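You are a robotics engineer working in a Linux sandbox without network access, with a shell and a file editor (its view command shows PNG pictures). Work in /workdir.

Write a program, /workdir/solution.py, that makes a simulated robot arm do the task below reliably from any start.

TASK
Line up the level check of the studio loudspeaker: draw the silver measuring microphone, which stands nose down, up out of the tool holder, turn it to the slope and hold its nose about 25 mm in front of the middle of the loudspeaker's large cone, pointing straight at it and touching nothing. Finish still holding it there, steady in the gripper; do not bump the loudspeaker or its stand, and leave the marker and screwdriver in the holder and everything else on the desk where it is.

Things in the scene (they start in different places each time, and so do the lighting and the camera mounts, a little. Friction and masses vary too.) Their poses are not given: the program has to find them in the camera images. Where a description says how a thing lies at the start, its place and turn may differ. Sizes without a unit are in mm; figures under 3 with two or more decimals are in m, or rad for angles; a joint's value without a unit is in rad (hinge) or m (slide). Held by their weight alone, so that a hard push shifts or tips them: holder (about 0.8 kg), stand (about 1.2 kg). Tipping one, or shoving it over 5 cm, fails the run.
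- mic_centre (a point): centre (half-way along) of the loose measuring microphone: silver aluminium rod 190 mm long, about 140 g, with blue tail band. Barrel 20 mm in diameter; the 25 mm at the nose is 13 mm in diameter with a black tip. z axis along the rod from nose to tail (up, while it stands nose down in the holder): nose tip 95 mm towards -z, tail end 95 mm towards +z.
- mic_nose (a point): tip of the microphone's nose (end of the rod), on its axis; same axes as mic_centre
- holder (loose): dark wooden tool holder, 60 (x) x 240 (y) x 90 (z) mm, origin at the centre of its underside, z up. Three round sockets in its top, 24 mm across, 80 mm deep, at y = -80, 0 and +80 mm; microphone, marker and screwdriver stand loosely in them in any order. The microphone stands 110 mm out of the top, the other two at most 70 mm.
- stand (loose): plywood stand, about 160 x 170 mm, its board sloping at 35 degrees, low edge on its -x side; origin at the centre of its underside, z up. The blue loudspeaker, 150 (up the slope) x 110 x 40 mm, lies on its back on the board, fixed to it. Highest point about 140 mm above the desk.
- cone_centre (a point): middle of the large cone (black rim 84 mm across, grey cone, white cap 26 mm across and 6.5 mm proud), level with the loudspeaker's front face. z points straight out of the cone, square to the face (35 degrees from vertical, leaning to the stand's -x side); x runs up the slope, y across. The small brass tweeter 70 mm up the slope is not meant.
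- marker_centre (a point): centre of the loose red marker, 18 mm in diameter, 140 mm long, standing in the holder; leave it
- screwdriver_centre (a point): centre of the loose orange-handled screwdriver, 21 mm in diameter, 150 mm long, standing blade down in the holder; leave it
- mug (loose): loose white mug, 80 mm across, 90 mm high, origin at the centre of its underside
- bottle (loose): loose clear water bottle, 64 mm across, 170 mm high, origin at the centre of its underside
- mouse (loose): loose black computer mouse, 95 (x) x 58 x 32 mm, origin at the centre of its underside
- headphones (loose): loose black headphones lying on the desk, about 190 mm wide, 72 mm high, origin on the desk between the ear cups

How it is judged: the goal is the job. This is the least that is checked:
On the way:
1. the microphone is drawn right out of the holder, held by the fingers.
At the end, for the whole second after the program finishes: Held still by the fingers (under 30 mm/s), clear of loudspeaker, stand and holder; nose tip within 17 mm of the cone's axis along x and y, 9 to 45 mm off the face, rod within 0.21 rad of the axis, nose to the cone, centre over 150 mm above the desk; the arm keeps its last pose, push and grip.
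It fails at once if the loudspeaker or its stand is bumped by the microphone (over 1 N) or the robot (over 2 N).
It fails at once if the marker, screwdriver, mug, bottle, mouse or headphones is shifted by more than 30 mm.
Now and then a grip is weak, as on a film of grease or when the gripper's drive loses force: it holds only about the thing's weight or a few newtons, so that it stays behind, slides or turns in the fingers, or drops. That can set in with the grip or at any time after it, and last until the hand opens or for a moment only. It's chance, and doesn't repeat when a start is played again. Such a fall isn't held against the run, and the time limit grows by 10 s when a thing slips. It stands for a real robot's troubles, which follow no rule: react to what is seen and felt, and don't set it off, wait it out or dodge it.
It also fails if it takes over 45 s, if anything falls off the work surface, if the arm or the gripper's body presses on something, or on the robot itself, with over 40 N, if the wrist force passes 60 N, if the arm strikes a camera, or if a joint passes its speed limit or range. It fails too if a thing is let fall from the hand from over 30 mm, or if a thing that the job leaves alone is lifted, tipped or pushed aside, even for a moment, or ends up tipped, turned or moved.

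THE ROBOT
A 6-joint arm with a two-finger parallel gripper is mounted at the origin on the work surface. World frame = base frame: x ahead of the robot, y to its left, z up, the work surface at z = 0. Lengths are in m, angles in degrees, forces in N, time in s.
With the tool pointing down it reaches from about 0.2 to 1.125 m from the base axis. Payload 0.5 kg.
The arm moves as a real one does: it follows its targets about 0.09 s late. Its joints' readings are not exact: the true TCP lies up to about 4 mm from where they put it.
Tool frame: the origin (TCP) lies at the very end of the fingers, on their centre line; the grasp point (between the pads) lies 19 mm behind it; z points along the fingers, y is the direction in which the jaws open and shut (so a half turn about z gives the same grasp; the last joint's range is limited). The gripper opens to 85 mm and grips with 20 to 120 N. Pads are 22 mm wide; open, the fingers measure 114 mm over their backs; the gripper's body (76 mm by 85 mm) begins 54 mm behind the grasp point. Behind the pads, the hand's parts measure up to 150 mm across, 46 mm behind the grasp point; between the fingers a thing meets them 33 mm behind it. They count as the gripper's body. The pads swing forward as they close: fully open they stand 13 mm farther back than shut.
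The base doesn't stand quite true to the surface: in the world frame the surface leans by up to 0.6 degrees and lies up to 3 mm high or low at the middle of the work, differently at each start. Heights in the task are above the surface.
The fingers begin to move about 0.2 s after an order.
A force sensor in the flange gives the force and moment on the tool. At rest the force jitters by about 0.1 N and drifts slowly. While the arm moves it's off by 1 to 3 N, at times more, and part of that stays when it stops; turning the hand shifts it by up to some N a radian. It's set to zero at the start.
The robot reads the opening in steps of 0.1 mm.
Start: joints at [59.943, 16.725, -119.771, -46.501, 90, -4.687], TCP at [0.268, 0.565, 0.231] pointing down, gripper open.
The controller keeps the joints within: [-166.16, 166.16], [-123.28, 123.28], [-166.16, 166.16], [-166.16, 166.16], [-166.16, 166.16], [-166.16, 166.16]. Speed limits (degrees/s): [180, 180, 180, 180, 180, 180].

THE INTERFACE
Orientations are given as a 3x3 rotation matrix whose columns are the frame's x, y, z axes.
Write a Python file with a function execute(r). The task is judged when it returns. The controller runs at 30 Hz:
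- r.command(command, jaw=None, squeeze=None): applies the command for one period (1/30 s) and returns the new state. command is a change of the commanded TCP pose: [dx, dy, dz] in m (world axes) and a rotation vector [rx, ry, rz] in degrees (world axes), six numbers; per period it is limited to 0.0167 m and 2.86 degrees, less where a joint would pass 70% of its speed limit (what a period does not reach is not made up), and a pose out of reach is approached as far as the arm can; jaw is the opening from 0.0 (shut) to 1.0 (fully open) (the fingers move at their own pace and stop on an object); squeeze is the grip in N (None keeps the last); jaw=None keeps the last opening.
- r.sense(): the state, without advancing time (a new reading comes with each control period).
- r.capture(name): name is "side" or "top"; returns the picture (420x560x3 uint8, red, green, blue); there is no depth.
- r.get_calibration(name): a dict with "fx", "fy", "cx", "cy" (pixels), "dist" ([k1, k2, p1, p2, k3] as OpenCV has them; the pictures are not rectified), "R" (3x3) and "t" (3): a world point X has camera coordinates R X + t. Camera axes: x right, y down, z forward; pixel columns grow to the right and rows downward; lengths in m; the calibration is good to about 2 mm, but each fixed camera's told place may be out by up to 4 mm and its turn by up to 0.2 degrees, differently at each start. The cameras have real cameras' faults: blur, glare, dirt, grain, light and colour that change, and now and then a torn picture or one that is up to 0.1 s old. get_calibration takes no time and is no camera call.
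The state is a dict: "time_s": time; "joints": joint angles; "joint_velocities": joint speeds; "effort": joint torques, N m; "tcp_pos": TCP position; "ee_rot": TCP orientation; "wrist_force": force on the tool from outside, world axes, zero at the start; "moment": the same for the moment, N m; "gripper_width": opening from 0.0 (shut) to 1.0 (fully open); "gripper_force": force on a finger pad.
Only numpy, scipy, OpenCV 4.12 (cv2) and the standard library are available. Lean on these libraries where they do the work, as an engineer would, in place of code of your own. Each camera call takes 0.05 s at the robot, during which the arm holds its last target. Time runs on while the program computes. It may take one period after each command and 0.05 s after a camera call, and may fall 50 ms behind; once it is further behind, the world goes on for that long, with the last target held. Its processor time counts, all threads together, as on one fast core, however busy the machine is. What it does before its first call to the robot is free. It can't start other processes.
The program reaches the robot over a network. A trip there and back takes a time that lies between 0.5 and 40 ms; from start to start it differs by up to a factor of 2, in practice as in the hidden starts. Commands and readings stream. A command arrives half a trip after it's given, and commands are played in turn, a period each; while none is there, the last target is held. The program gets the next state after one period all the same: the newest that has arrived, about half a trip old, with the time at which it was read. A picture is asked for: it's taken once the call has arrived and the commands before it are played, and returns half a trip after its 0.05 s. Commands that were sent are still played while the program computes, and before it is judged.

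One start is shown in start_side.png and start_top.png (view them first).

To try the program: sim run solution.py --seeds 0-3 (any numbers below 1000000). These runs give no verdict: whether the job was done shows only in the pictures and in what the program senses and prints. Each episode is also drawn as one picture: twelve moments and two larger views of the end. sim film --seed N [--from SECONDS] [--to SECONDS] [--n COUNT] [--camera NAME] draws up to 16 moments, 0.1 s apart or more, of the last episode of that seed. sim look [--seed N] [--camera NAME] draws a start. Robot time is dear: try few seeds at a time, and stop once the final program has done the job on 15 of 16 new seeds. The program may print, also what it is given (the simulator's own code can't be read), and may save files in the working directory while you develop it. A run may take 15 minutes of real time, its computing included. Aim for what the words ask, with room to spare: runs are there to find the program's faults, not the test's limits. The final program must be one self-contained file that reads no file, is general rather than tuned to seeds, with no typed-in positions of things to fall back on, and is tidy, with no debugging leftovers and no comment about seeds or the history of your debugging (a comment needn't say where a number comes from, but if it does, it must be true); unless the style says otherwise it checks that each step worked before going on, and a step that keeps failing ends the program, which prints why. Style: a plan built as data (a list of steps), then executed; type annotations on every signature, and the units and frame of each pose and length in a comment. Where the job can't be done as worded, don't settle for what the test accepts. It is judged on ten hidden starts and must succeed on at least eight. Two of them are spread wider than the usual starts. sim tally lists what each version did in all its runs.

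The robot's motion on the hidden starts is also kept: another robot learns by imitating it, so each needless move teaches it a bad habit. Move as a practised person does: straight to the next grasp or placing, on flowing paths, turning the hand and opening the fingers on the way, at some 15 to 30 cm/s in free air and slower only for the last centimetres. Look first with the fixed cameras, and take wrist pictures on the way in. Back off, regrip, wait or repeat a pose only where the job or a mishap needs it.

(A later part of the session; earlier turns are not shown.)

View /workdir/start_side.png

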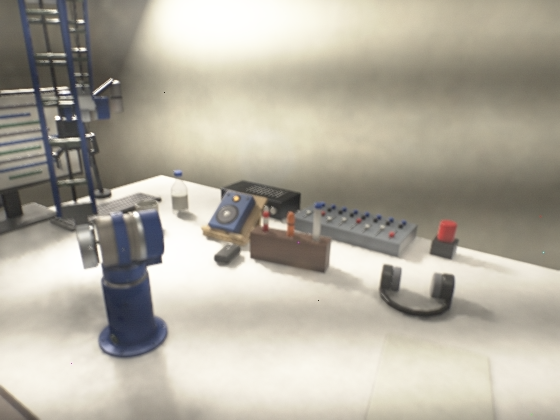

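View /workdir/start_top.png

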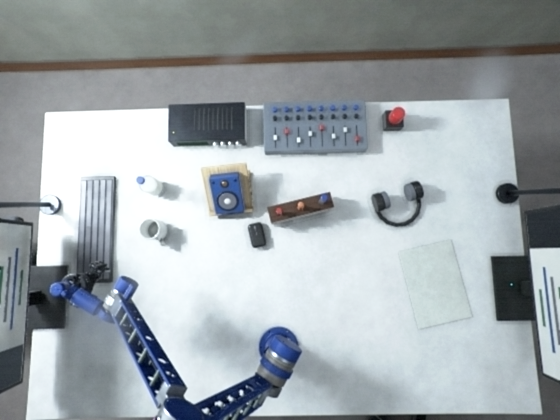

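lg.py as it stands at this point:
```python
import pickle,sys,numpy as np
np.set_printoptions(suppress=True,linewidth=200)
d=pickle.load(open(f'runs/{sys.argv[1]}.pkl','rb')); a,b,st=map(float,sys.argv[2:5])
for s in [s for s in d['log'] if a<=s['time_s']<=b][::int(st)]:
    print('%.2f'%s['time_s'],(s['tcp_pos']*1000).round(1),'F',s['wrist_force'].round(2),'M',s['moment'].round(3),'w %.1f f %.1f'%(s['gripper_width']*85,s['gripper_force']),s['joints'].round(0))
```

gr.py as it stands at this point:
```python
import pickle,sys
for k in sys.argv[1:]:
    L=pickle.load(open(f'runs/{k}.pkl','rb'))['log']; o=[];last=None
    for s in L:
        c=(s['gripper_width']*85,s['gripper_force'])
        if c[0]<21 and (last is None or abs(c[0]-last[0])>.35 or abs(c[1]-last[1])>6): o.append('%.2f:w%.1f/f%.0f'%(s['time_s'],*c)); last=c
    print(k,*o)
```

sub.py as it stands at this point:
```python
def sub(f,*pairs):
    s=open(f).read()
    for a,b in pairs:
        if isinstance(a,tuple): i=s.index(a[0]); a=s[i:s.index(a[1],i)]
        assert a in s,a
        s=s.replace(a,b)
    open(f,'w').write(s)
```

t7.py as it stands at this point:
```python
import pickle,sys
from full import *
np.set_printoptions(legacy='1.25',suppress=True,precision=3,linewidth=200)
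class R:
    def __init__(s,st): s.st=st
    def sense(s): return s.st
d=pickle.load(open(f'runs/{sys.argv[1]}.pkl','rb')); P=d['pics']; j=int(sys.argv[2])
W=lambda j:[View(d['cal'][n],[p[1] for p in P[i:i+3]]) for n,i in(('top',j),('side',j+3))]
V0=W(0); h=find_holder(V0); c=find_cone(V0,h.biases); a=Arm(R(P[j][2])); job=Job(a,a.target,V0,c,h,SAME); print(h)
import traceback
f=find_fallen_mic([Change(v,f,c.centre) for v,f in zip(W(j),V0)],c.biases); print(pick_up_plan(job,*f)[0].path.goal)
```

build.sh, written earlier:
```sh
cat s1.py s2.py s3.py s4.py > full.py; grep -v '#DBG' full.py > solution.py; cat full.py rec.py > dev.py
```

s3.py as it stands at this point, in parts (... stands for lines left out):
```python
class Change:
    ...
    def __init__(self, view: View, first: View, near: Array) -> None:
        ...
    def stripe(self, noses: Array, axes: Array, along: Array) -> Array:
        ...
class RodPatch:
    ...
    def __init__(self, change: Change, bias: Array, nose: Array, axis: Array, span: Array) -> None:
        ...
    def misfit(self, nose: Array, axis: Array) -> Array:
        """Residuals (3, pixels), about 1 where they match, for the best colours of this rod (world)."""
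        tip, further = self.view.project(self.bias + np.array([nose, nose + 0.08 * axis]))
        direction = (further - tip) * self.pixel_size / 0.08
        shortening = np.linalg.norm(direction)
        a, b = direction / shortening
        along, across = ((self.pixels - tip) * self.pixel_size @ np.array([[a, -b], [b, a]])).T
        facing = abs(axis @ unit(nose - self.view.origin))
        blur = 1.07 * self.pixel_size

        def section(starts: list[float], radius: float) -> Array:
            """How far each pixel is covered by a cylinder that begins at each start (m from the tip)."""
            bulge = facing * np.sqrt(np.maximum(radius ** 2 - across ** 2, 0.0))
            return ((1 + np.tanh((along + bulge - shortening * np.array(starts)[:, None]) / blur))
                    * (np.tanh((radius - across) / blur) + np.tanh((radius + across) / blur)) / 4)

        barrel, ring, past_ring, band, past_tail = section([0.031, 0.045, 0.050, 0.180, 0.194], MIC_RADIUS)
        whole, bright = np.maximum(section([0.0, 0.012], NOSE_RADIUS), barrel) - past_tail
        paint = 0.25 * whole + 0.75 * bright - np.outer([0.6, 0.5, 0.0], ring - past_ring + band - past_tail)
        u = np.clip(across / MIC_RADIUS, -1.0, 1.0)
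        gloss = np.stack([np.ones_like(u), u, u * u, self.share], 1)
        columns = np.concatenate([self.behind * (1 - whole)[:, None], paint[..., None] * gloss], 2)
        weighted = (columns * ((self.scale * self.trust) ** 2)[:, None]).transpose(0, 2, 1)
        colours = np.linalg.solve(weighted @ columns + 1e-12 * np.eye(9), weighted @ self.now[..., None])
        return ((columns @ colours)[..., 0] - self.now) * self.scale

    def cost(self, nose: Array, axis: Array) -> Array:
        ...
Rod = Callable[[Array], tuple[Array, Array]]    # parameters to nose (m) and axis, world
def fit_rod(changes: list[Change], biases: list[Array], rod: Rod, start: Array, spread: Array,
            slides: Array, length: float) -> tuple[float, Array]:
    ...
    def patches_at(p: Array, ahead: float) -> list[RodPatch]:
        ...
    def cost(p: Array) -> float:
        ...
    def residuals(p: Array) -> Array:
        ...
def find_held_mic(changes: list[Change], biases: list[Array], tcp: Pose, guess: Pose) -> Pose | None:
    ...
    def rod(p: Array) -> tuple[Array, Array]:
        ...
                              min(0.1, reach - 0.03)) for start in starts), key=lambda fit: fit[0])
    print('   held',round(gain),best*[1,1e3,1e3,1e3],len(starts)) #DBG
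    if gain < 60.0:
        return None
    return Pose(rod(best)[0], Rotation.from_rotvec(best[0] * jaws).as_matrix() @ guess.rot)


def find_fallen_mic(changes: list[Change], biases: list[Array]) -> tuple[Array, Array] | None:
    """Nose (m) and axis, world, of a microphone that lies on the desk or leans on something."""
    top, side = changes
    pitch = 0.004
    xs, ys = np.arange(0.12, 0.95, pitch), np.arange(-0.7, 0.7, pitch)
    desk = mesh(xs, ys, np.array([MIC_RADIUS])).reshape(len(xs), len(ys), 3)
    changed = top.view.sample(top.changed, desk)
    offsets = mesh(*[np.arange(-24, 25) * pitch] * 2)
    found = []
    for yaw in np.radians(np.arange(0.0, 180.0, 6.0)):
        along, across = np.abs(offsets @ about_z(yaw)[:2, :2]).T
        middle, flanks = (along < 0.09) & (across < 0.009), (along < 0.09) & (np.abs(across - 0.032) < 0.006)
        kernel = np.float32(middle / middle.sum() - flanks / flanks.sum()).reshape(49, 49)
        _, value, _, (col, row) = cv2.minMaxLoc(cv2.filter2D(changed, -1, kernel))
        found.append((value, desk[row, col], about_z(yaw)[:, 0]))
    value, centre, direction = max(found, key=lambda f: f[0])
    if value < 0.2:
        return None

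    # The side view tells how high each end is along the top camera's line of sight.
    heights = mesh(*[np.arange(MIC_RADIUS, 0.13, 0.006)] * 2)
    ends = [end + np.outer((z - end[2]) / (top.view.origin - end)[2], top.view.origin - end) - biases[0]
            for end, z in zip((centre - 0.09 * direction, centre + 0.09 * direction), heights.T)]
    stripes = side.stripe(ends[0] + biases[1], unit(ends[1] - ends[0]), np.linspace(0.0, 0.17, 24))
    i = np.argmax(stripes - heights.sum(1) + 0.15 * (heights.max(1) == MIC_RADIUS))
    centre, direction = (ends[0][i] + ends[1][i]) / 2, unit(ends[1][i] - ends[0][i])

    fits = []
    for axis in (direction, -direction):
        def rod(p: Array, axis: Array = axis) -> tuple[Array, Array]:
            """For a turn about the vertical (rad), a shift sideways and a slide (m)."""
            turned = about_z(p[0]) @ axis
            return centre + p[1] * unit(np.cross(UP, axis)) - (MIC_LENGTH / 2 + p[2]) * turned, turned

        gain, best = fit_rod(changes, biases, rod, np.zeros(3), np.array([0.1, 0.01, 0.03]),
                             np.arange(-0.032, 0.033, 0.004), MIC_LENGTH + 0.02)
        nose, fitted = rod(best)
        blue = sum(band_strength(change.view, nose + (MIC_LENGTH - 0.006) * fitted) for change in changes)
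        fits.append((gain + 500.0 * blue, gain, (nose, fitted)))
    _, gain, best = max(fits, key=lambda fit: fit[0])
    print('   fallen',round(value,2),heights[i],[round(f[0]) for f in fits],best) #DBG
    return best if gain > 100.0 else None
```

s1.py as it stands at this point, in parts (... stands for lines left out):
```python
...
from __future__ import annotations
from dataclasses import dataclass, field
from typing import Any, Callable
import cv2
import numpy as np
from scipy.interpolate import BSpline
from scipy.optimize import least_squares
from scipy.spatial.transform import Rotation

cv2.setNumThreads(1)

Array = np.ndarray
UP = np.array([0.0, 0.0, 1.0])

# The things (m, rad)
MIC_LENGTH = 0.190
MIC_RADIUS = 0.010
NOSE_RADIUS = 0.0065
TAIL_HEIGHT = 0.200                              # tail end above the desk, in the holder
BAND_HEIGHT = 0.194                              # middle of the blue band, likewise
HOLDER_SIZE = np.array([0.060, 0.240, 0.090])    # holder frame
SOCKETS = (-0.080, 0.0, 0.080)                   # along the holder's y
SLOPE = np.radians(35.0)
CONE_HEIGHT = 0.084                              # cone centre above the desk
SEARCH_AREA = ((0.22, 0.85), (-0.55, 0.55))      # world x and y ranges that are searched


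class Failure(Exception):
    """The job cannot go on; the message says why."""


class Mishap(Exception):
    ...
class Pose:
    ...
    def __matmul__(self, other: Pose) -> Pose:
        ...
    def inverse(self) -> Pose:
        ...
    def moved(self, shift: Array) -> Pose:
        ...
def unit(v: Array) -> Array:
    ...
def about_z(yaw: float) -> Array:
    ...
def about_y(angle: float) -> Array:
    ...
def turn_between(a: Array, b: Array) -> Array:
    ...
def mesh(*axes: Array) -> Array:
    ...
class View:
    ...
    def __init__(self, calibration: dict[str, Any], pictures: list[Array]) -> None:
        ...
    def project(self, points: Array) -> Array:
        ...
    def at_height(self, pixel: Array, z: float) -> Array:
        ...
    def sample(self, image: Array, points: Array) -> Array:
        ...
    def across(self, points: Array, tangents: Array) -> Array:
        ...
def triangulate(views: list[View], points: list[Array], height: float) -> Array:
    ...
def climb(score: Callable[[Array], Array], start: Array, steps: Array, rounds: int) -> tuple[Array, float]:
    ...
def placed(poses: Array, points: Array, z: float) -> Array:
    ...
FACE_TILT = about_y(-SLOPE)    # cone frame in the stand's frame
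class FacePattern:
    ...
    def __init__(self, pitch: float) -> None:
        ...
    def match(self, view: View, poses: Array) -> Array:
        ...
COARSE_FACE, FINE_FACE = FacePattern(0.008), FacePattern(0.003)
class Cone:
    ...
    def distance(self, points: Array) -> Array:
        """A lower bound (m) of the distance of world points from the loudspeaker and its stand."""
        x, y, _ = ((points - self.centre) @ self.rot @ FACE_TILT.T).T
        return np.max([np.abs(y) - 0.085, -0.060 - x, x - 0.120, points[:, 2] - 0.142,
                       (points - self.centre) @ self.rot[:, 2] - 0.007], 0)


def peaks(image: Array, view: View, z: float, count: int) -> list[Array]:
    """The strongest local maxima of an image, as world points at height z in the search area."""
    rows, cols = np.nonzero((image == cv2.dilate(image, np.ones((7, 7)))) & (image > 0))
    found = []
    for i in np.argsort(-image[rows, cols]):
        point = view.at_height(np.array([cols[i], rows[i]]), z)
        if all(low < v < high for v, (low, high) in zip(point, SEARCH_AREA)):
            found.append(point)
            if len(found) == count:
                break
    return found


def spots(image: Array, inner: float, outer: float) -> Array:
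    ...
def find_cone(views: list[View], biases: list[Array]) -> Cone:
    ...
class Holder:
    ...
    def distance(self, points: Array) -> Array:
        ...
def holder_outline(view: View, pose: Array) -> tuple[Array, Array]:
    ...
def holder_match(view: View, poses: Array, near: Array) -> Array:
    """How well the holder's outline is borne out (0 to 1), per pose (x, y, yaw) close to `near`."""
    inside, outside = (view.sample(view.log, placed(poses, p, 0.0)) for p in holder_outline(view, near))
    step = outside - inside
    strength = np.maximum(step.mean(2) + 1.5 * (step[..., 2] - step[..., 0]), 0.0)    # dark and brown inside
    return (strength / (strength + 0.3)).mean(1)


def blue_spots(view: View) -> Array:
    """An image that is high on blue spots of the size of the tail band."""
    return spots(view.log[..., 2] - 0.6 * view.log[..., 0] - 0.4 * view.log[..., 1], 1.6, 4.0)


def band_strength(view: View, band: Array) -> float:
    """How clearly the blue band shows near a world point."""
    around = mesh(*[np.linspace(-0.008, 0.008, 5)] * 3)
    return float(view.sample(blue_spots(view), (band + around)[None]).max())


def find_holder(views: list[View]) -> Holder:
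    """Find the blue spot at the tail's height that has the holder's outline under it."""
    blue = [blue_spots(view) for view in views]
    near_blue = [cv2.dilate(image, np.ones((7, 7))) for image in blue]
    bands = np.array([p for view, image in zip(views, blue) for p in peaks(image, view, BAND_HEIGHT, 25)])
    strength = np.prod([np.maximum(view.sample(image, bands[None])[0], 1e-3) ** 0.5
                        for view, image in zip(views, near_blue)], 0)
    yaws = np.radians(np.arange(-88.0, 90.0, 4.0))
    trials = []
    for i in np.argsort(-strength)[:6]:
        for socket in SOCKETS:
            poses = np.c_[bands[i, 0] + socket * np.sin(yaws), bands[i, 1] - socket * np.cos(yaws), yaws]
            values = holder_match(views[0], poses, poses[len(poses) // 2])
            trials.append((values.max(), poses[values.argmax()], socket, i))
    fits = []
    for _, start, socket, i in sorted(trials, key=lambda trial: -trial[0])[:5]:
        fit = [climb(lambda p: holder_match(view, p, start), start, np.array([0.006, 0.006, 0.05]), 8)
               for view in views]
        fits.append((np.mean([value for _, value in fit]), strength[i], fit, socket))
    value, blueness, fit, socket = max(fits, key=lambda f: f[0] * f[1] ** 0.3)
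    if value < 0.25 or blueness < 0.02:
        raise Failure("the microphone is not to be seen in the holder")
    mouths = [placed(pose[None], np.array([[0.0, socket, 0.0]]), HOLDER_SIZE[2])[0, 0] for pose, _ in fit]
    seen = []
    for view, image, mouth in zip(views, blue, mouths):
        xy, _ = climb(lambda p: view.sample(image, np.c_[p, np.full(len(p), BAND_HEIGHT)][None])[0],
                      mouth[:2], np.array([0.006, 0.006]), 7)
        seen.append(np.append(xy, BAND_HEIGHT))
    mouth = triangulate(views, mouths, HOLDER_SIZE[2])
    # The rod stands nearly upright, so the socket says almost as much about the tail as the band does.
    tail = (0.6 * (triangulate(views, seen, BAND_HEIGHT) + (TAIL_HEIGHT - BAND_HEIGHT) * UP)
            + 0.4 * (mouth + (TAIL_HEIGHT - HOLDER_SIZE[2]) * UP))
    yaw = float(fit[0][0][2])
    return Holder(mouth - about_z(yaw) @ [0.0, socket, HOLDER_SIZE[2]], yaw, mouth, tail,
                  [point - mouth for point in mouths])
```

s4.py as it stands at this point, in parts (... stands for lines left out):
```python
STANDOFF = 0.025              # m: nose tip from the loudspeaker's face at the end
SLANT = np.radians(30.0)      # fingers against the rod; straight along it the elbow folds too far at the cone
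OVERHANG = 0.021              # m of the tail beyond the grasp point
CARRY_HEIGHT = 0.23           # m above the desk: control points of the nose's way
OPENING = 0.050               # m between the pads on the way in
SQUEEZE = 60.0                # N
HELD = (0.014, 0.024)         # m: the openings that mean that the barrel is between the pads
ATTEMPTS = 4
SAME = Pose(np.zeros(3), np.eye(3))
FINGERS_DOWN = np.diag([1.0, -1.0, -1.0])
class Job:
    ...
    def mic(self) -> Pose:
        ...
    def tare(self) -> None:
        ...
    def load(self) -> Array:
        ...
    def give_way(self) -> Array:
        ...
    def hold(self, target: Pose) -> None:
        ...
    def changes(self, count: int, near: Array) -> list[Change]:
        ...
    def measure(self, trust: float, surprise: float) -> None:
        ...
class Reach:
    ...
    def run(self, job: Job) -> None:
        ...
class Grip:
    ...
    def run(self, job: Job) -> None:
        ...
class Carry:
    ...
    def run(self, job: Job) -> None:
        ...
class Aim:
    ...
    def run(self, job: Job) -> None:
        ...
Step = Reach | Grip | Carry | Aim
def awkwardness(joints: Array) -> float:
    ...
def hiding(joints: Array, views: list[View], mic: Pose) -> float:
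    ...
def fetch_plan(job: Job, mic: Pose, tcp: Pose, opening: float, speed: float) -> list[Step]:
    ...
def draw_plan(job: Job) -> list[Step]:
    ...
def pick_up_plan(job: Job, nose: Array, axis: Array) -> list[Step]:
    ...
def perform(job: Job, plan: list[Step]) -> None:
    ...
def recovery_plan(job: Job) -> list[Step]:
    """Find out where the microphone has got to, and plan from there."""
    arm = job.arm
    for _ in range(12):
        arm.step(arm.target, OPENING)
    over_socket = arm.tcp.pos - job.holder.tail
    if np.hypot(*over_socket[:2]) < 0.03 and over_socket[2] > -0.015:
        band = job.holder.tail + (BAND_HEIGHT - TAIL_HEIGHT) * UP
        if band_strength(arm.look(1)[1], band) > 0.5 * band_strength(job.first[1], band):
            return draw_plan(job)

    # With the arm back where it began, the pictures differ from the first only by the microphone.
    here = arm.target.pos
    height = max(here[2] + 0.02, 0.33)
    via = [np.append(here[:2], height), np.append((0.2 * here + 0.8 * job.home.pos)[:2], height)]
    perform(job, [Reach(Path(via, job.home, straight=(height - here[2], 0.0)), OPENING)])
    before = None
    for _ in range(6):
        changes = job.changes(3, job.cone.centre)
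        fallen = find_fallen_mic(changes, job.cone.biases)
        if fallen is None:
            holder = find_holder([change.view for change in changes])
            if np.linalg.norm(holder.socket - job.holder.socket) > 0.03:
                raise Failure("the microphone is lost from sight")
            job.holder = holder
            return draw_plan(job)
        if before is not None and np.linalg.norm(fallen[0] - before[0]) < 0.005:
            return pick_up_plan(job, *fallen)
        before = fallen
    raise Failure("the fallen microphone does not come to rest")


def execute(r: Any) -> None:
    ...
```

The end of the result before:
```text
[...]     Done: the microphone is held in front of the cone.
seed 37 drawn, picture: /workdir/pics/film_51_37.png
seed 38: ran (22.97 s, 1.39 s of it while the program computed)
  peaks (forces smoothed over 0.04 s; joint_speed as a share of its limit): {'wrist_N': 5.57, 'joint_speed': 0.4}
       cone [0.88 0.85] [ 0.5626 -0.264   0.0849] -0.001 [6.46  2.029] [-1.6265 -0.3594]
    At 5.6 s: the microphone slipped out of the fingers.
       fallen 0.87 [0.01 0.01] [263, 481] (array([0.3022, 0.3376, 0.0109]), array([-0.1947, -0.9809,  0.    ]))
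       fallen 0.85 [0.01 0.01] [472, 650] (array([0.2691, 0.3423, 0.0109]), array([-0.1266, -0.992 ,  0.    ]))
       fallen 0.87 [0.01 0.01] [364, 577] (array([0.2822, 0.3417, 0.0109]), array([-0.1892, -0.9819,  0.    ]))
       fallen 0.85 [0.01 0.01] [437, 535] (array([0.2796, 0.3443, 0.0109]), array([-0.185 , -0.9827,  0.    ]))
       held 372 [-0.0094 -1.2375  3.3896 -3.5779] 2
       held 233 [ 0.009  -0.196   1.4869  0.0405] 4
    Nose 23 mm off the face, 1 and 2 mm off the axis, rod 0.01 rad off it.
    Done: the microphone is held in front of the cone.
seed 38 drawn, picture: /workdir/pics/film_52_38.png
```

```bash
cd /workdir; python3 lg.py i24 15.6 17.8 3 | cut -c1-110; python3 gr.py i36 i37 i38; python3 - <<'E'
import pickle,cv2,numpy as np
R=[]
for k in('i24','i38'):
    P=pickle.load(open(f'runs/{k}.pkl','rb'))['pics']; T=[]
    tops=[p for p in P[6:] if p[0]=='top'][:12:3]; tops+=[tops[-1]]*(4-len(tops))
    R.append(np.hstack([cv2.resize(p[1][140:330,150:340,::-1],None,fx=2.5,fy=2.5,interpolation=cv2.INTER_CUBIC) for p in tops]))
cv2.imwrite('z.png',np.vstack(R))
E
sim film --seed 24 --from 15 --to 18 --n 8
```

View /workdir/z.png

```text
15.62 [473.  -32.6  71.8] F [ 2.33  1.64 -1.47] M [ 0.007 -0.008 -0.058] w 40.0 f 0.0 [ -10.   27. -144.  -82.
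15.72 [472.8 -32.6  54.3] F [ 1.39  2.02 -1.06] M [-0.001  0.019 -0.057] w 40.0 f 0.0 [ -10.   30. -144.  -85.
15.82 [473.5 -32.7  44.2] F [1.68 2.08 0.95] M [ 0.023 -0.004 -0.037] w 40.0 f 0.0 [ -10.   32. -144.  -87.   
15.92 [473.5 -32.7  38.5] F [ 1.5   1.53 -0.12] M [ 0.01   0.011 -0.075] w 40.0 f 0.0 [ -10.   33. -144.  -88.
16.02 [473.3 -32.7  34.3] F [ 1.1   2.42 -0.49] M [ 0.012 -0.012 -0.072] w 40.0 f 0.0 [ -10.   34. -144.  -89.
16.12 [472.8 -32.6  30.2] F [0.93 1.55 0.29] M [ 0.006  0.014 -0.071] w 40.0 f 0.0 [ -10.   35. -144.  -89.   
16.22 [473.1 -32.1  26.4] F [ 1.13  2.2  -0.03] M [ 0.016 -0.012 -0.059] w 40.0 f 0.0 [ -10.   35. -144.  -90.
16.32 [473.9 -31.6  22.9] F [ 1.34  2.33 -0.92] M [ 0.006 -0.014 -0.078] w 40.0 f 0.0 [ -10.   36. -144.  -90.
16.42 [474.3 -31.1  19.7] F [ 1.54  2.27 -0.04] M [ 0.014  0.01  -0.075] w 40.0 f 0.0 [ -10.   36. -144.  -91.
16.52 [474.6 -30.8  16.5] F [1.33 1.87 0.64] M [ 0.014  0.015 -0.061] w 40.0 f 0.0 [ -10.   37. -144.  -91.   
16.62 [474.8 -30.7  13.5] F [ 1.28  2.02 -0.01] M [ 0.001  0.003 -0.07 ] w 40.0 f 0.0 [ -10.   38. -144.  -92.
16.72 [475.  -30.7  10.6] F [1.   1.87 0.55] M [ 0.011  0.004 -0.053] w 40.0 f 0.0 [ -10.   38. -144.  -92.   
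16.82 [476.2 -30.9   8.2] F [2.6  1.89 3.44] M [ 0.05  -0.154 -0.11 ] w 40.0 f 1.6 [ -10.   39. -144.  -93.   
16.92 [476.8 -30.9   5.5] F [2.69 1.01 4.89] M [ 0.183 -0.165 -0.14 ] w 40.0 f 0.9 [ -10.   39. -144.  -93.   
17.02 [476.3 -30.8   3.1] F [2.68 1.95 2.89] M [ 0.135 -0.107 -0.124] w 40.0 f 0.0 [ -10.   39. -144.  -94.   
17.12 [476.1 -30.7   2.7] F [2.04 1.92 1.47] M [ 0.038 -0.06  -0.082] w 40.0 f 0.0 [ -10.   40. -144.  -94.   
17.22 [476.  -30.7   2.6] F [1.63 2.2  0.09] M [ 0.011  0.013 -0.05 ] w 40.0 f 0.0 [ -10.   40. -144.  -94.   
17.32 [476.1 -30.7   2.7] F [1.72 1.9  0.35] M [ 0.009 -0.041 -0.05 ] w 40.0 f 0.0 [ -10.   40. -144.  -94.   
17.42 [475.9 -30.7   2.6] F [ 0.61  1.76 -0.61] M [ 0.016  0.031 -0.066] w 32.9 f 0.0 [ -10.   40. -144.  -94.
17.52 [475.5 -30.6   2.5] F [ 1.51  1.88 -0.09] M [ 0.015  0.003 -0.064] w 18.1 f 0.0 [ -10.   40. -144.  -94.
17.62 [475.1 -30.6   2.5] F [ 1.39  2.22 -0.44] M [ 0.018 -0.029 -0.075] w 3.1 f 0.0 [ -10.   40. -144.  -94. 
17.72 [474.6 -30.5   2.3] F [ 1.62  2.03 -0.14] M [-0.007 -0.049 -0.058] w 0.0 f 0.1 [ -10.   40. -144.  -94. 
i36 3.89:w18.6/f56 5.79:w21.0/f0 5.83:w20.3/f1 5.86:w18.5/f59
i37 5.46:w18.6/f48 5.49:w18.3/f58 8.36:w20.7/f0 8.43:w20.9/f24 8.46:w18.1/f62
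i38 4.02:w18.6/f56 4.35:w19.3/f19 4.38:w18.5/f61 5.22:w21.0/f0 5.55:w20.5/f0 5.58:w15.8/f0 5.62:w11.0/f0 5.65:w6.0/f0 5.68:w1.3/f0 5.72:w0.1/f0 5.88:w2.5/f0 5.92:w7.1/f0 5.95:w12.0/f0 5.98:w17.0/f0 15.58:w18.3/f29 15.62:w17.2/f58
picture: /workdir/pics/part_1_24.png
```

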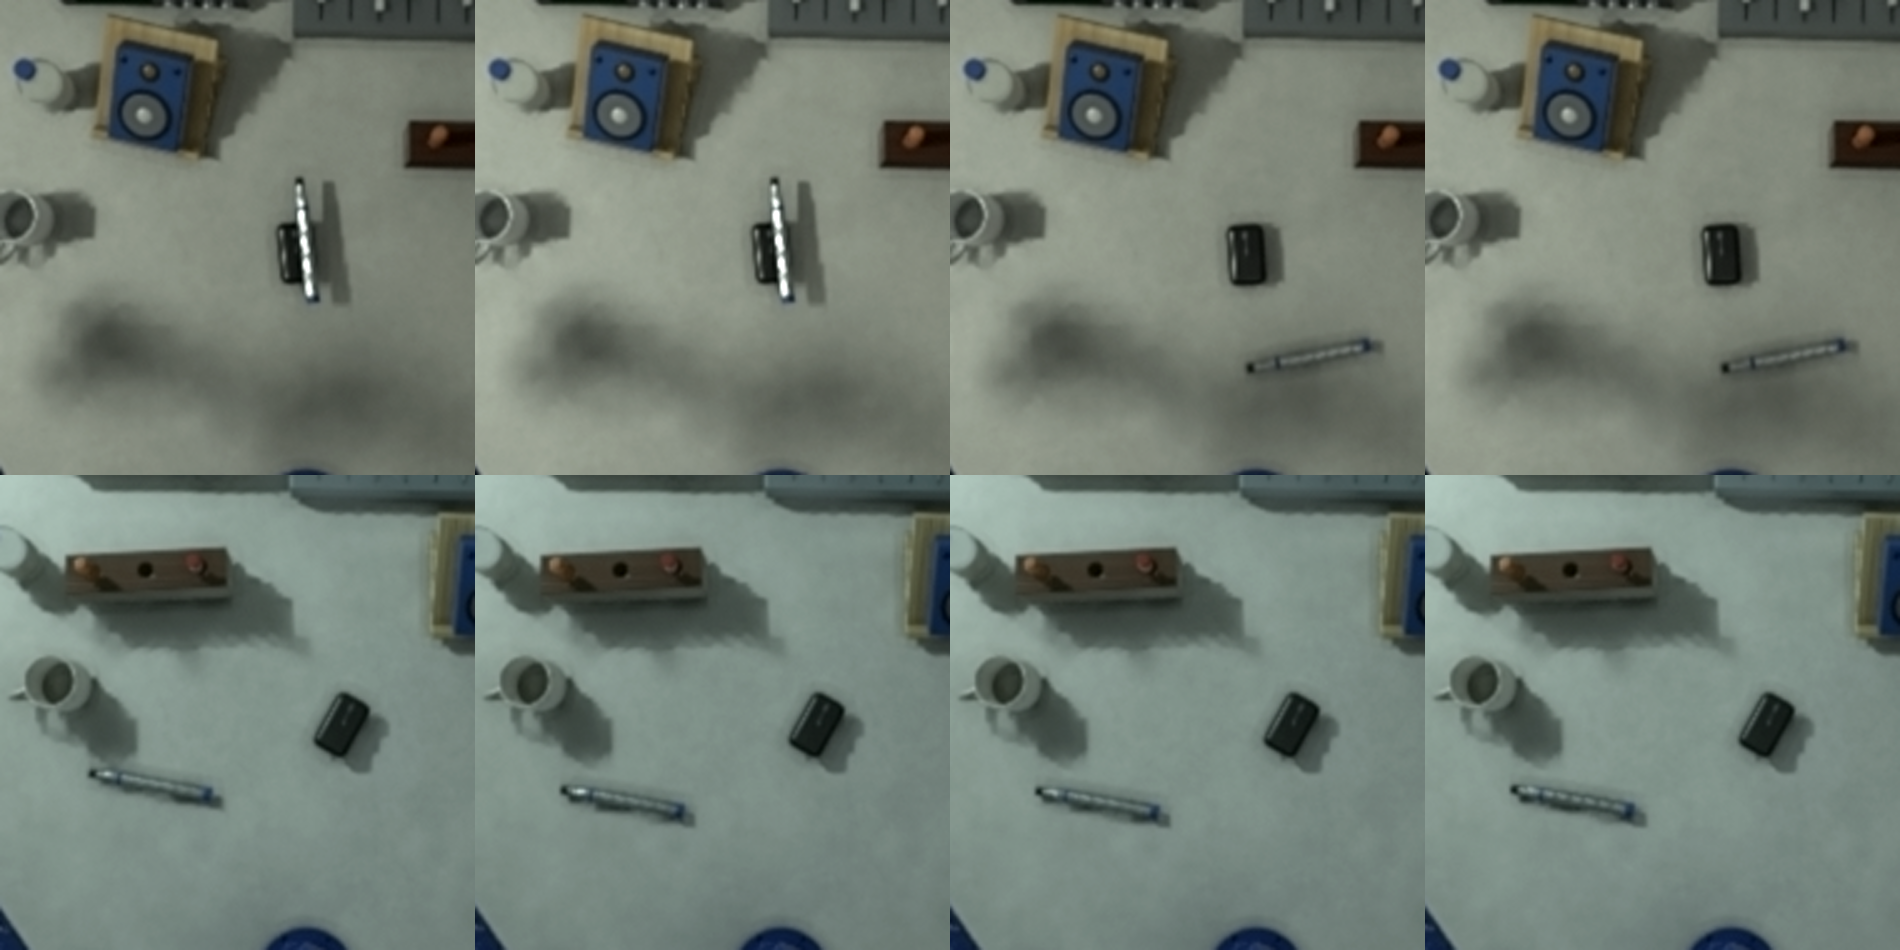

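```bash
cd /workdir; python3 - <<'E'
from sub import sub
s=open('s3.py').read(); s=s[:s.index('def find_fallen_mic')]
s+='''def find_fallen_mic(changes: list[Change], biases: list[Array]) -> tuple[Array, Array] | None:
    """Nose (m) and axis, world, of a microphone that lies on the desk or leans on something.

    From above it is a new stripe with a new blue spot at one end, which its shadow lacks.
    """
    top, side = changes
    pitch = 0.004
    xs, ys = np.arange(0.12, 0.95, pitch), np.arange(-0.7, 0.7, pitch)
    desk = mesh(xs, ys, np.array([MIC_RADIUS])).reshape(len(xs), len(ys), 3)
    changed = top.view.sample(top.changed, desk)
    blue = top.view.sample(blue_spots(top.view.log - top.behind), desk)
    offsets = mesh(*[np.arange(-24, 25) * pitch] * 2)
    found = []
    for yaw in np.radians(np.arange(0.0, 180.0, 5.0)):
        along, across = np.abs(offsets @ about_z(yaw)[:2, :2]).T
        middle, flanks = (along < 0.09) & (across < 0.009), (along < 0.09) & (np.abs(across - 0.022) < 0.005)
        stripe = cv2.filter2D(changed, -1, np.float32(middle / middle.sum() - flanks / flanks.sum() / 2).reshape(49, 49))
        for axis in (about_z(yaw)[:, 0], -about_z(yaw)[:, 0]):
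            band = np.roll(blue, -np.round(0.089 * axis[:2] / pitch).astype(int), (0, 1))
            _, value, _, (col, row) = cv2.minMaxLoc(np.maximum(stripe, 0.0) * np.maximum(band, 0.0))
            found.append((value, desk[row, col], axis))
    value, middle, direction = max(found, key=lambda f: f[0])
    if value < 0.02:
        return None

    # The side view tells how high each end is along the top camera's line of sight.
    heights = mesh(*[np.arange(MIC_RADIUS, 0.13, 0.006)] * 2)
    ends = [end + np.outer((z - end[2]) / (top.view.origin - end)[2], top.view.origin - end) - biases[0]
            for end, z in zip((middle - 0.089 * direction, middle + 0.089 * direction), heights.T)]
    stripes = side.stripe(ends[0] + biases[1], unit(ends[1] - ends[0]), np.linspace(0.0, 0.17, 24))
    fits = []
    for i in {0, np.argmax(stripes - heights.sum(1))}:
        centre, axis = (ends[0][i] + ends[1][i]) / 2, unit(ends[1][i] - ends[0][i])

        def rod(p: Array) -> tuple[Array, Array]:
            """For a turn about the vertical (rad), a shift sideways and a slide (m)."""
            turned = about_z(p[0]) @ axis
            return centre + p[1] * unit(np.cross(UP, axis)) - (MIC_LENGTH / 2 + p[2]) * turned, turned

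        gain, best = fit_rod(changes, biases, rod, np.zeros(3), np.array([0.1, 0.01, 0.03]),
                             np.arange(-0.016, 0.017, 0.004), MIC_LENGTH + 0.02)
        fits.append((gain + 50.0 * (i == 0), rod(best)))
    gain, best = max(fits, key=lambda fit: fit[0])
    print('   fallen',round(value,3),round(stripes.max(),2),round(stripes[0],2),heights[np.argmax(stripes - heights.sum(1))],[round(f[0]) for f in fits],best) #DBG
    return best if gain > 150.0 else None
'''
open('s3.py','w').write(s)
sub('s1.py',('def blue_spots(view: View)','def blue_spots(log: Array)'),('"""An image that is high on blue spots of the size of the tail band."""','"""From the logarithm of a picture, an image that is high on blue spots of the tail band\'s size."""'),
('spots(view.log[..., 2] - 0.6 * view.log[..., 0] - 0.4 * view.log[..., 1], 1.6','spots(log[..., 2] - 0.6 * log[..., 0] - 0.4 * log[..., 1], 1.6'),('blue_spots(view)','blue_spots(view.log)'))
E
sh build.sh; cat > t7.py <<'E'
import pickle,sys,time
from full import *
np.set_printoptions(legacy='1.25',suppress=True,precision=3,linewidth=200)
T=[]
for k,j in (('i24',6),('i24',18),('i33',6),('i34',6),('i35',6),('i38',8),('i38',26),('i38',0)):
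    d=pickle.load(open(f'runs/{k}.pkl','rb')); P=d['pics']
    if k=='i38' and j and P[7][0]=='top': j-=2
    W=lambda j:[View(d['cal'][n],[p[1] for p in P[i:i+3]]) for n,i in(('top',j),('side',j+3))]
    V0=W(0); h=find_holder(V0); c=find_cone(V0,h.biases); V=W(j); t=time.time()
    f=find_fallen_mic([Change(v,f,c.centre) for v,f in zip(V,V0)],c.biases); print(k,j,f is not None,round(time.time()-t,2))
    if f:
      for v,b in zip(V,c.biases):
        u=v.project(f[0]+.095*f[1]).astype(int)-45; im=cv2.resize(v.image[u[1]:u[1]+90,u[0]:u[0]+90,::-1].clip(0,255).astype(np.uint8),None,fx=4,fy=4,interpolation=cv2.INTER_CUBIC)
        for s in(0,.01,.06,.12,.19): cv2.circle(im,tuple(((v.project(f[0]+b+s*f[1])-u+.5)*4).astype(int)),2,(0,255,0),-1)
        T.append(im)
T+=[T[0]*0]*(-len(T)%4)
cv2.imwrite('z.png',np.vstack([np.hstack(T[i:i+4]) for i in range(0,len(T),4)]))
E
OPENBLAS_NUM_THREADS=1 python3 t7.py | grep -v cone
```

View /workdir/z.png

```text
   fallen 0.063 0.07 -0.01 [0.016 0.01 ] [-1166, -1224] (array([ 0.576, -0.513,  0.01 ]), array([0.019, 1.   , 0.   ]))
i24 6 False 0.21
   fallen 0.06 0.09 -0.02 [0.016 0.01 ] [-1181, -1243] (array([ 0.576, -0.513,  0.01 ]), array([0.022, 1.   , 0.   ]))
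i24 18 False 0.21
   fallen 0.078 0.19 0.19 [0.01 0.01] [733] (array([0.476, 0.14 , 0.009]), array([-0.229, -0.973,  0.   ]))
i33 6 True 0.16
   fallen 0.054 0.37 0.23 [0.034 0.016] [992, 813] (array([ 0.373, -0.209,  0.009]), array([-0.999,  0.045,  0.   ]))
i34 6 True 0.21
   fallen 0.071 0.44 0.44 [0.01 0.01] [1281] (array([0.447, 0.215, 0.009]), array([-0.841,  0.541,  0.   ]))
i35 6 True 0.17
   fallen 0.102 0.01 -0.09 [0.01 0.04] [456, 259] (array([0.293, 0.338, 0.011]), array([-0.142, -0.99 ,  0.   ]))
i38 6 True 0.2
   fallen 0.096 0.0 -0.06 [0.01  0.046] [487, 364] (array([0.268, 0.345, 0.011]), array([-0.115, -0.993,  0.   ]))
i38 24 True 0.2
i38 0 False 0.12
```

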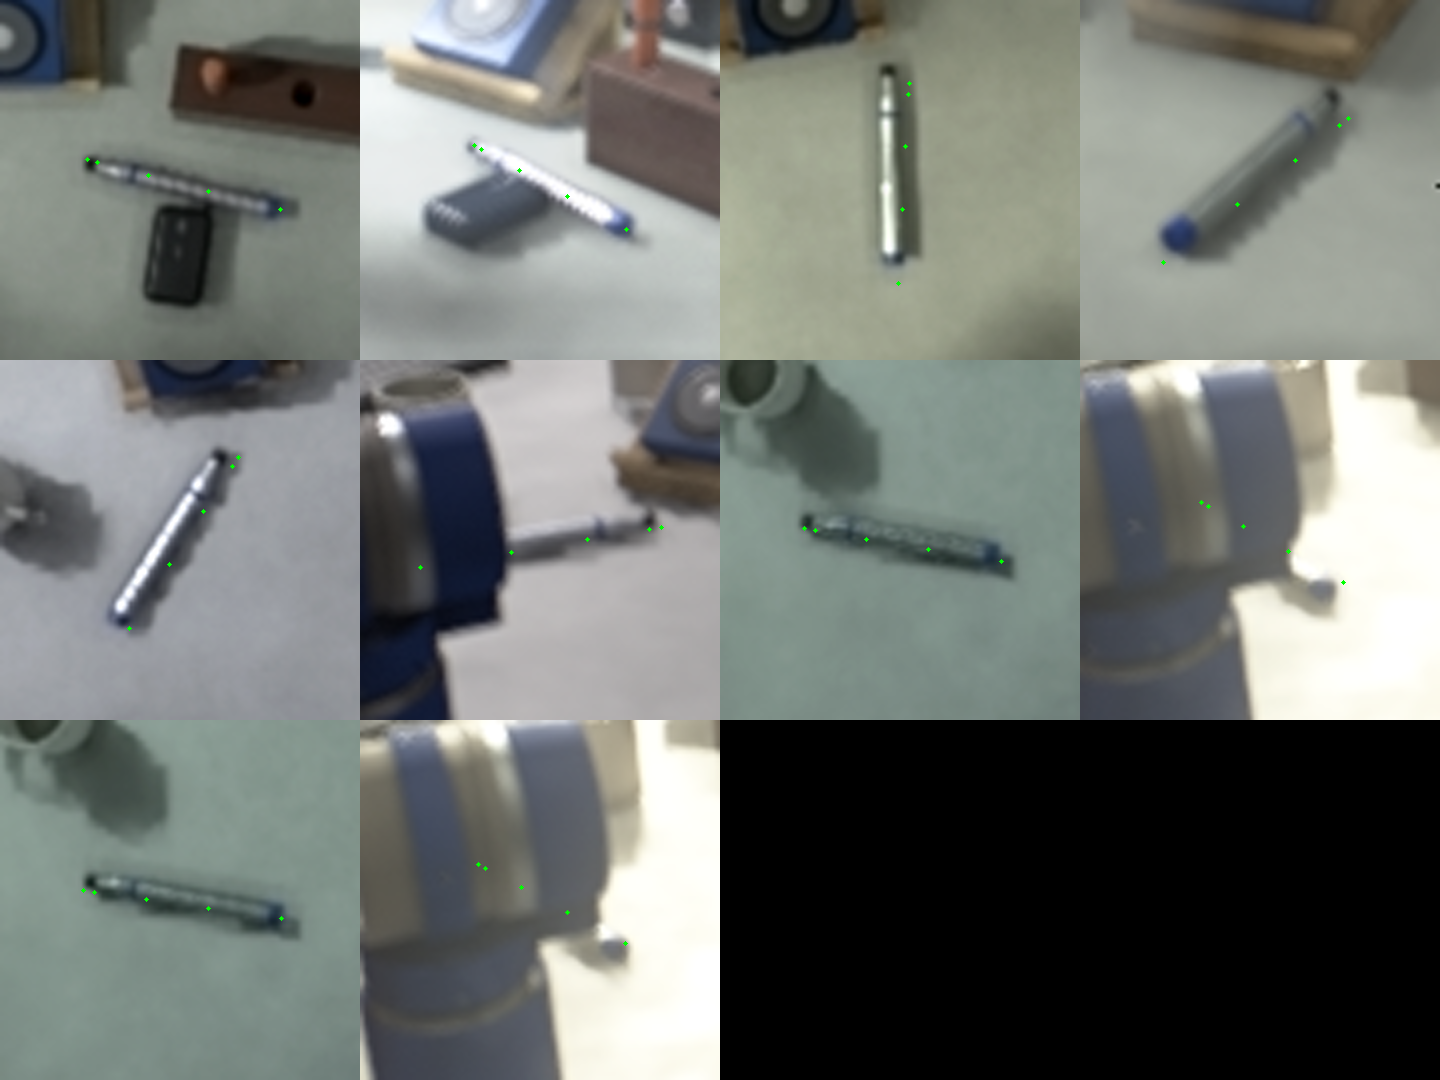

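```bash
cd /workdir; python3 - <<'E'
from sub import sub
s=open('s3.py').read(); s=s[:s.index('def find_fallen_mic')]
s+='''def find_fallen_mic(changes: list[Change], biases: list[Array]) -> tuple[Array, Array] | None:
    """Nose (m) and axis, world, of a microphone that lies on the desk or leans on something.

    It is told by its blue band and its black tip, which its shadow does not have.
    """
    top, side = (change.view for change in changes)
    gaps = [change.view.log - change.behind for change in changes]
    blue = [np.minimum(blue_spots(change.view.log), blue_spots(gap)) for change, gap in zip(changes, gaps)]
    black = [-spots(gap.mean(2), 1.0, 3.0) for gap in gaps]
    yaws, lengths = mesh(np.radians(np.arange(0.0, 360.0, 0.5)), np.arange(0.166, 0.190, 0.003)).T
    offsets = lengths[:, None] * np.c_[np.cos(yaws), np.sin(yaws), np.zeros_like(yaws)]
    found = []
    for band in peaks(blue[0], top, MIC_RADIUS, 4, DESK_AREA):
        line = band + offsets[:, None] * np.linspace(0.1, 1.0, 16)[:, None]
        values = top.sample(changes[0].changed, line).mean(1) + 2.0 * top.sample(black[0], line)[:, -1]
        found.append((values.max() * top.sample(blue[0], band[None, None])[0, 0], band, line[values.argmax(), -1]))
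    value, band, tip = max(found, key=lambda f: f[0], default=(0.0, UP, UP))
    print('   fallen',np.round([f[0] for f in found],3)) #DBG
    if value < 0.04:
        return None

    def lifted(point: Array, image: Array) -> Array:
        """Where along the top camera's line of sight to a point the side view has the same spot."""
        rises = np.arange(0.0, 0.12, 0.002)
        points = point + np.outer(rises / (top.origin - point)[2], top.origin - point) - biases[0]
        i = np.argmax(side.sample(image, (points + biases[1])[None])[0] - 0.8 * rises - 0.04 * (rises > 0.0))
        return points[i if rises[i] > 0.007 else 0]

    band, tip = lifted(band, blue[1]), lifted(tip, black[1])
    axis = unit(band - tip)
    print('   fallen',tip,band,np.linalg.norm(band-tip)) #DBG
    return (band + tip) / 2 - MIC_LENGTH / 2 * axis, axis
'''
open('s3.py','w').write(s)
sub('s1.py',("z: float, count: int)","z: float, count: int, area: Area = SEARCH_AREA)"),("zip(point, SEARCH_AREA)","zip(point, area)"),("at height z in the search area","at height z within an area"),
("Array = np.ndarray\n","Array = np.ndarray\nArea = tuple[tuple[float, float], tuple[float, float]]    # m: ranges of world x and y\n"),
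("# world x and y ranges that are searched\n","# searched for the holder and the loudspeaker\nDESK_AREA = ((0.12, 0.90), (-0.65, 0.65))        # searched for a fallen microphone\n"))
sub('s3.py',("band, past_tail = section([0.031, 0.045, 0.050, 0.180, 0.194], MIC_RADIUS)","= section([0.031, 0.045, 0.050], MIC_RADIUS)"),("past_ring, =","past_ring ="),(", barrel) - past_tail",", barrel)"),(" + band - past_tail",""))
E
sh build.sh; OPENBLAS_NUM_THREADS=1 python3 t7.py | grep -v cone
```

View /workdir/z.png

```text
   fallen [0.104 0.136 0.226 0.139]
   fallen [0.285 0.671 0.01 ] [0.136 0.558 0.01 ] 0.18700000000000008
i24 6 True 0.06
   fallen [0.091 0.177 0.191 0.114]
   fallen [0.22  0.709 0.01 ] [0.132 0.554 0.01 ] 0.17799999999999994
i24 18 True 0.06
Traceback (most recent call last):
  File "/workdir/t7.py", line 13, in <module>
    u=v.project(f[0]+.095*f[1]).astype(int)-45; im=cv2.resize(v.image[u[1]:u[1]+90,u[0]:u[0]+90,::-1].clip(0,255).astype(np.uint8),None,fx=4,fy=4,interpolation=cv2.INTER_CUBIC)
                                                   ~~~~~~~~~~^^^^^^^^^^^^^^^^^^^^^^^^^^^^^^^^^^^^^^^^^^^^^^^^^^^^^^^^^^^^^^^^^^^^^^^^^^^^^^^^^^^^^^^^^^^^^^^^^^^^^^^^^^^^^^^^^^^
cv2.error: OpenCV(4.12.0) /io/opencv/modules/imgproc/src/resize.cpp:4208: error: (-215:Assertion failed) !ssize.empty() in function 'resize'
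```

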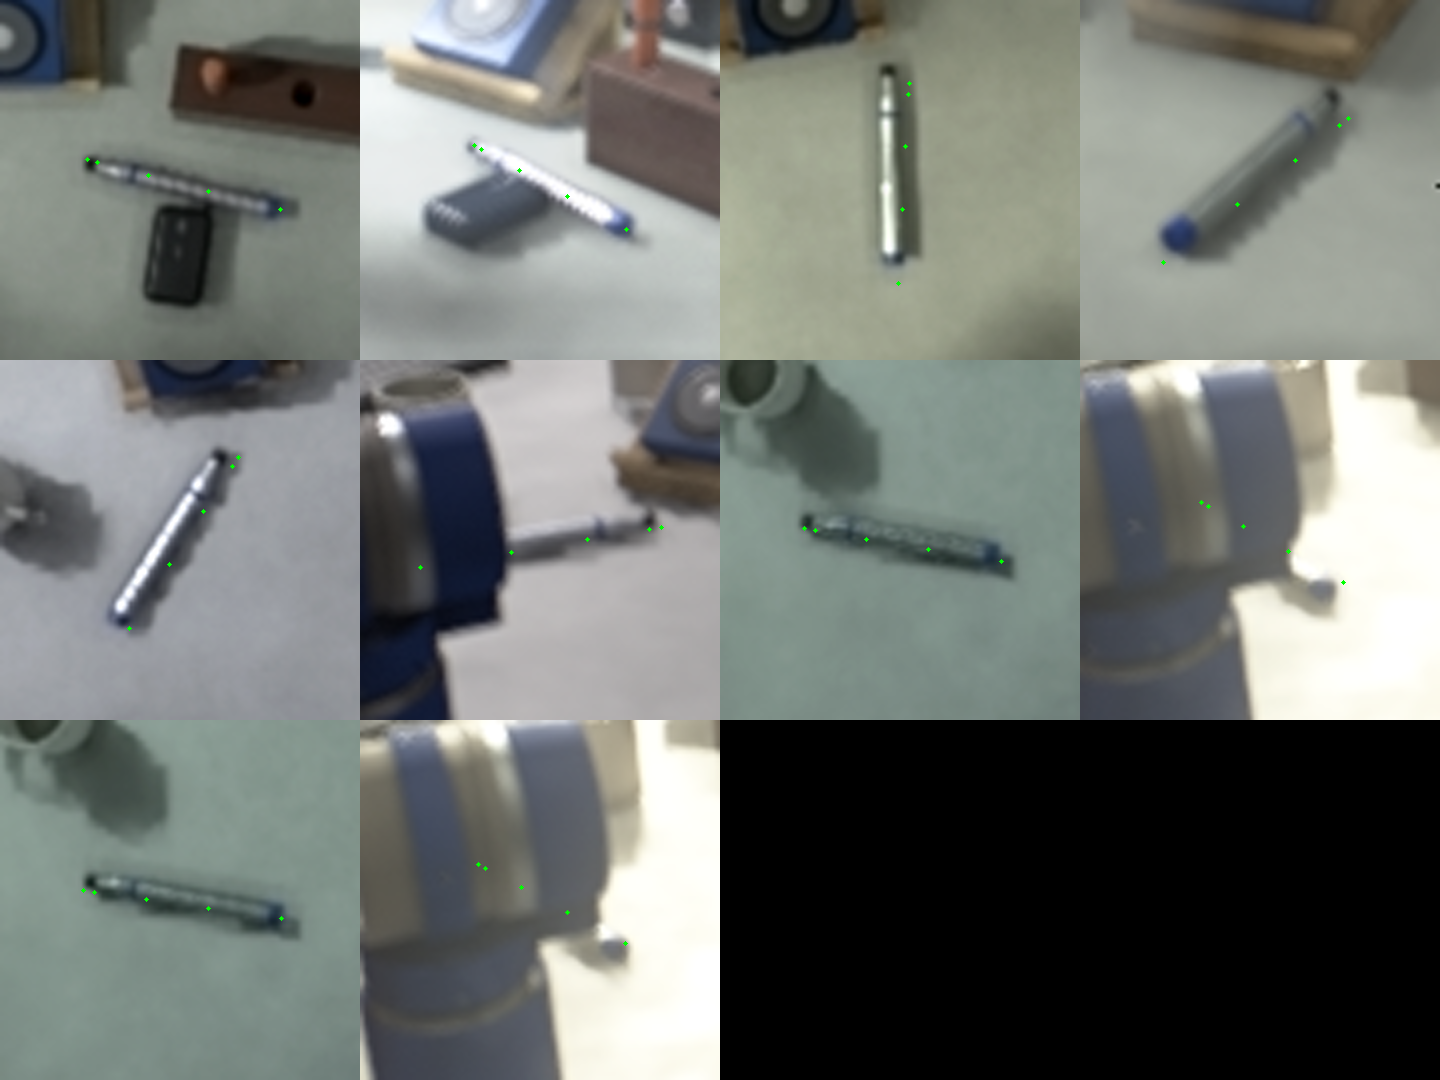

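```bash
cd /workdir; python3 - <<'E'
from sub import sub
sub('s3.py',("def find_fallen_mic(changes: list[Change], biases: list[Array])","def find_fallen_mic(changes: list[Change], biases: list[Array], links: Array)"),
("shadow does not have.\n","shadow does not have. `links` are\n    points (m, world) along the arm, which is blue too.\n"),
("    yaws, lengths =","    cv2.polylines(blue[0], [np.int32(top.project(links))], False, 0.0, 60)\n    yaws, lengths ="),("MIC_RADIUS, 4, DESK","MIC_RADIUS, 6, DESK"))
sub('s4.py',("find_fallen_mic(changes, job.cone.biases)","find_fallen_mic(changes, job.cone.biases, chain(arm.joints)[0])"))
sub('t7.py',("zip(V,V0)],c.biases)","zip(V,V0)],c.biases,chain(np.radians(P[j][2]['joints']))[0])"))
E
sh build.sh; OPENBLAS_NUM_THREADS=1 python3 t7.py | grep -v cone
```

View /workdir/z.png

```text
   fallen [0.104 0.139 0.064 0.036 0.019 0.015]
   fallen [0.503 0.027 0.036] [ 0.328 -0.001  0.036] 0.1777112984644009
i24 6 True 0.08
   fallen [0.091 0.177 0.041 0.035 0.027 0.016]
   fallen [0.215 0.016 0.01 ] [ 0.256 -0.158  0.01 ] 0.17800000000000002
i24 18 True 0.08
   fallen [0.245 0.149 0.054 0.053 0.009 0.017]
   fallen [0.473 0.138 0.009] [ 0.435 -0.039  0.009] 0.18100000000000002
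i33 6 True 0.09
   fallen [0.125 0.026 0.038 0.03  0.014 0.017]
   fallen [ 0.385 -0.191  0.009] [ 0.207 -0.196  0.009] 0.17800000000000002
i34 6 True 0.09
   fallen [0.206 0.027 0.044 0.022 0.028 0.052]
   fallen [0.447 0.23  0.009] [0.293 0.325 0.009] 0.18100000000000002
i35 6 True 0.08
   fallen [0.254 0.05  0.016 0.02  0.007 0.013]
   fallen [0.3   0.336 0.011] [0.269 0.16  0.011] 0.17800000000000002
i38 6 True 0.09
   fallen [0.264 0.063 0.016 0.02  0.006 0.012]
   fallen [0.276 0.339 0.011] [0.247 0.164 0.011] 0.17800000000000005
i38 24 True 0.09
   fallen []
i38 0 False 0.03
```

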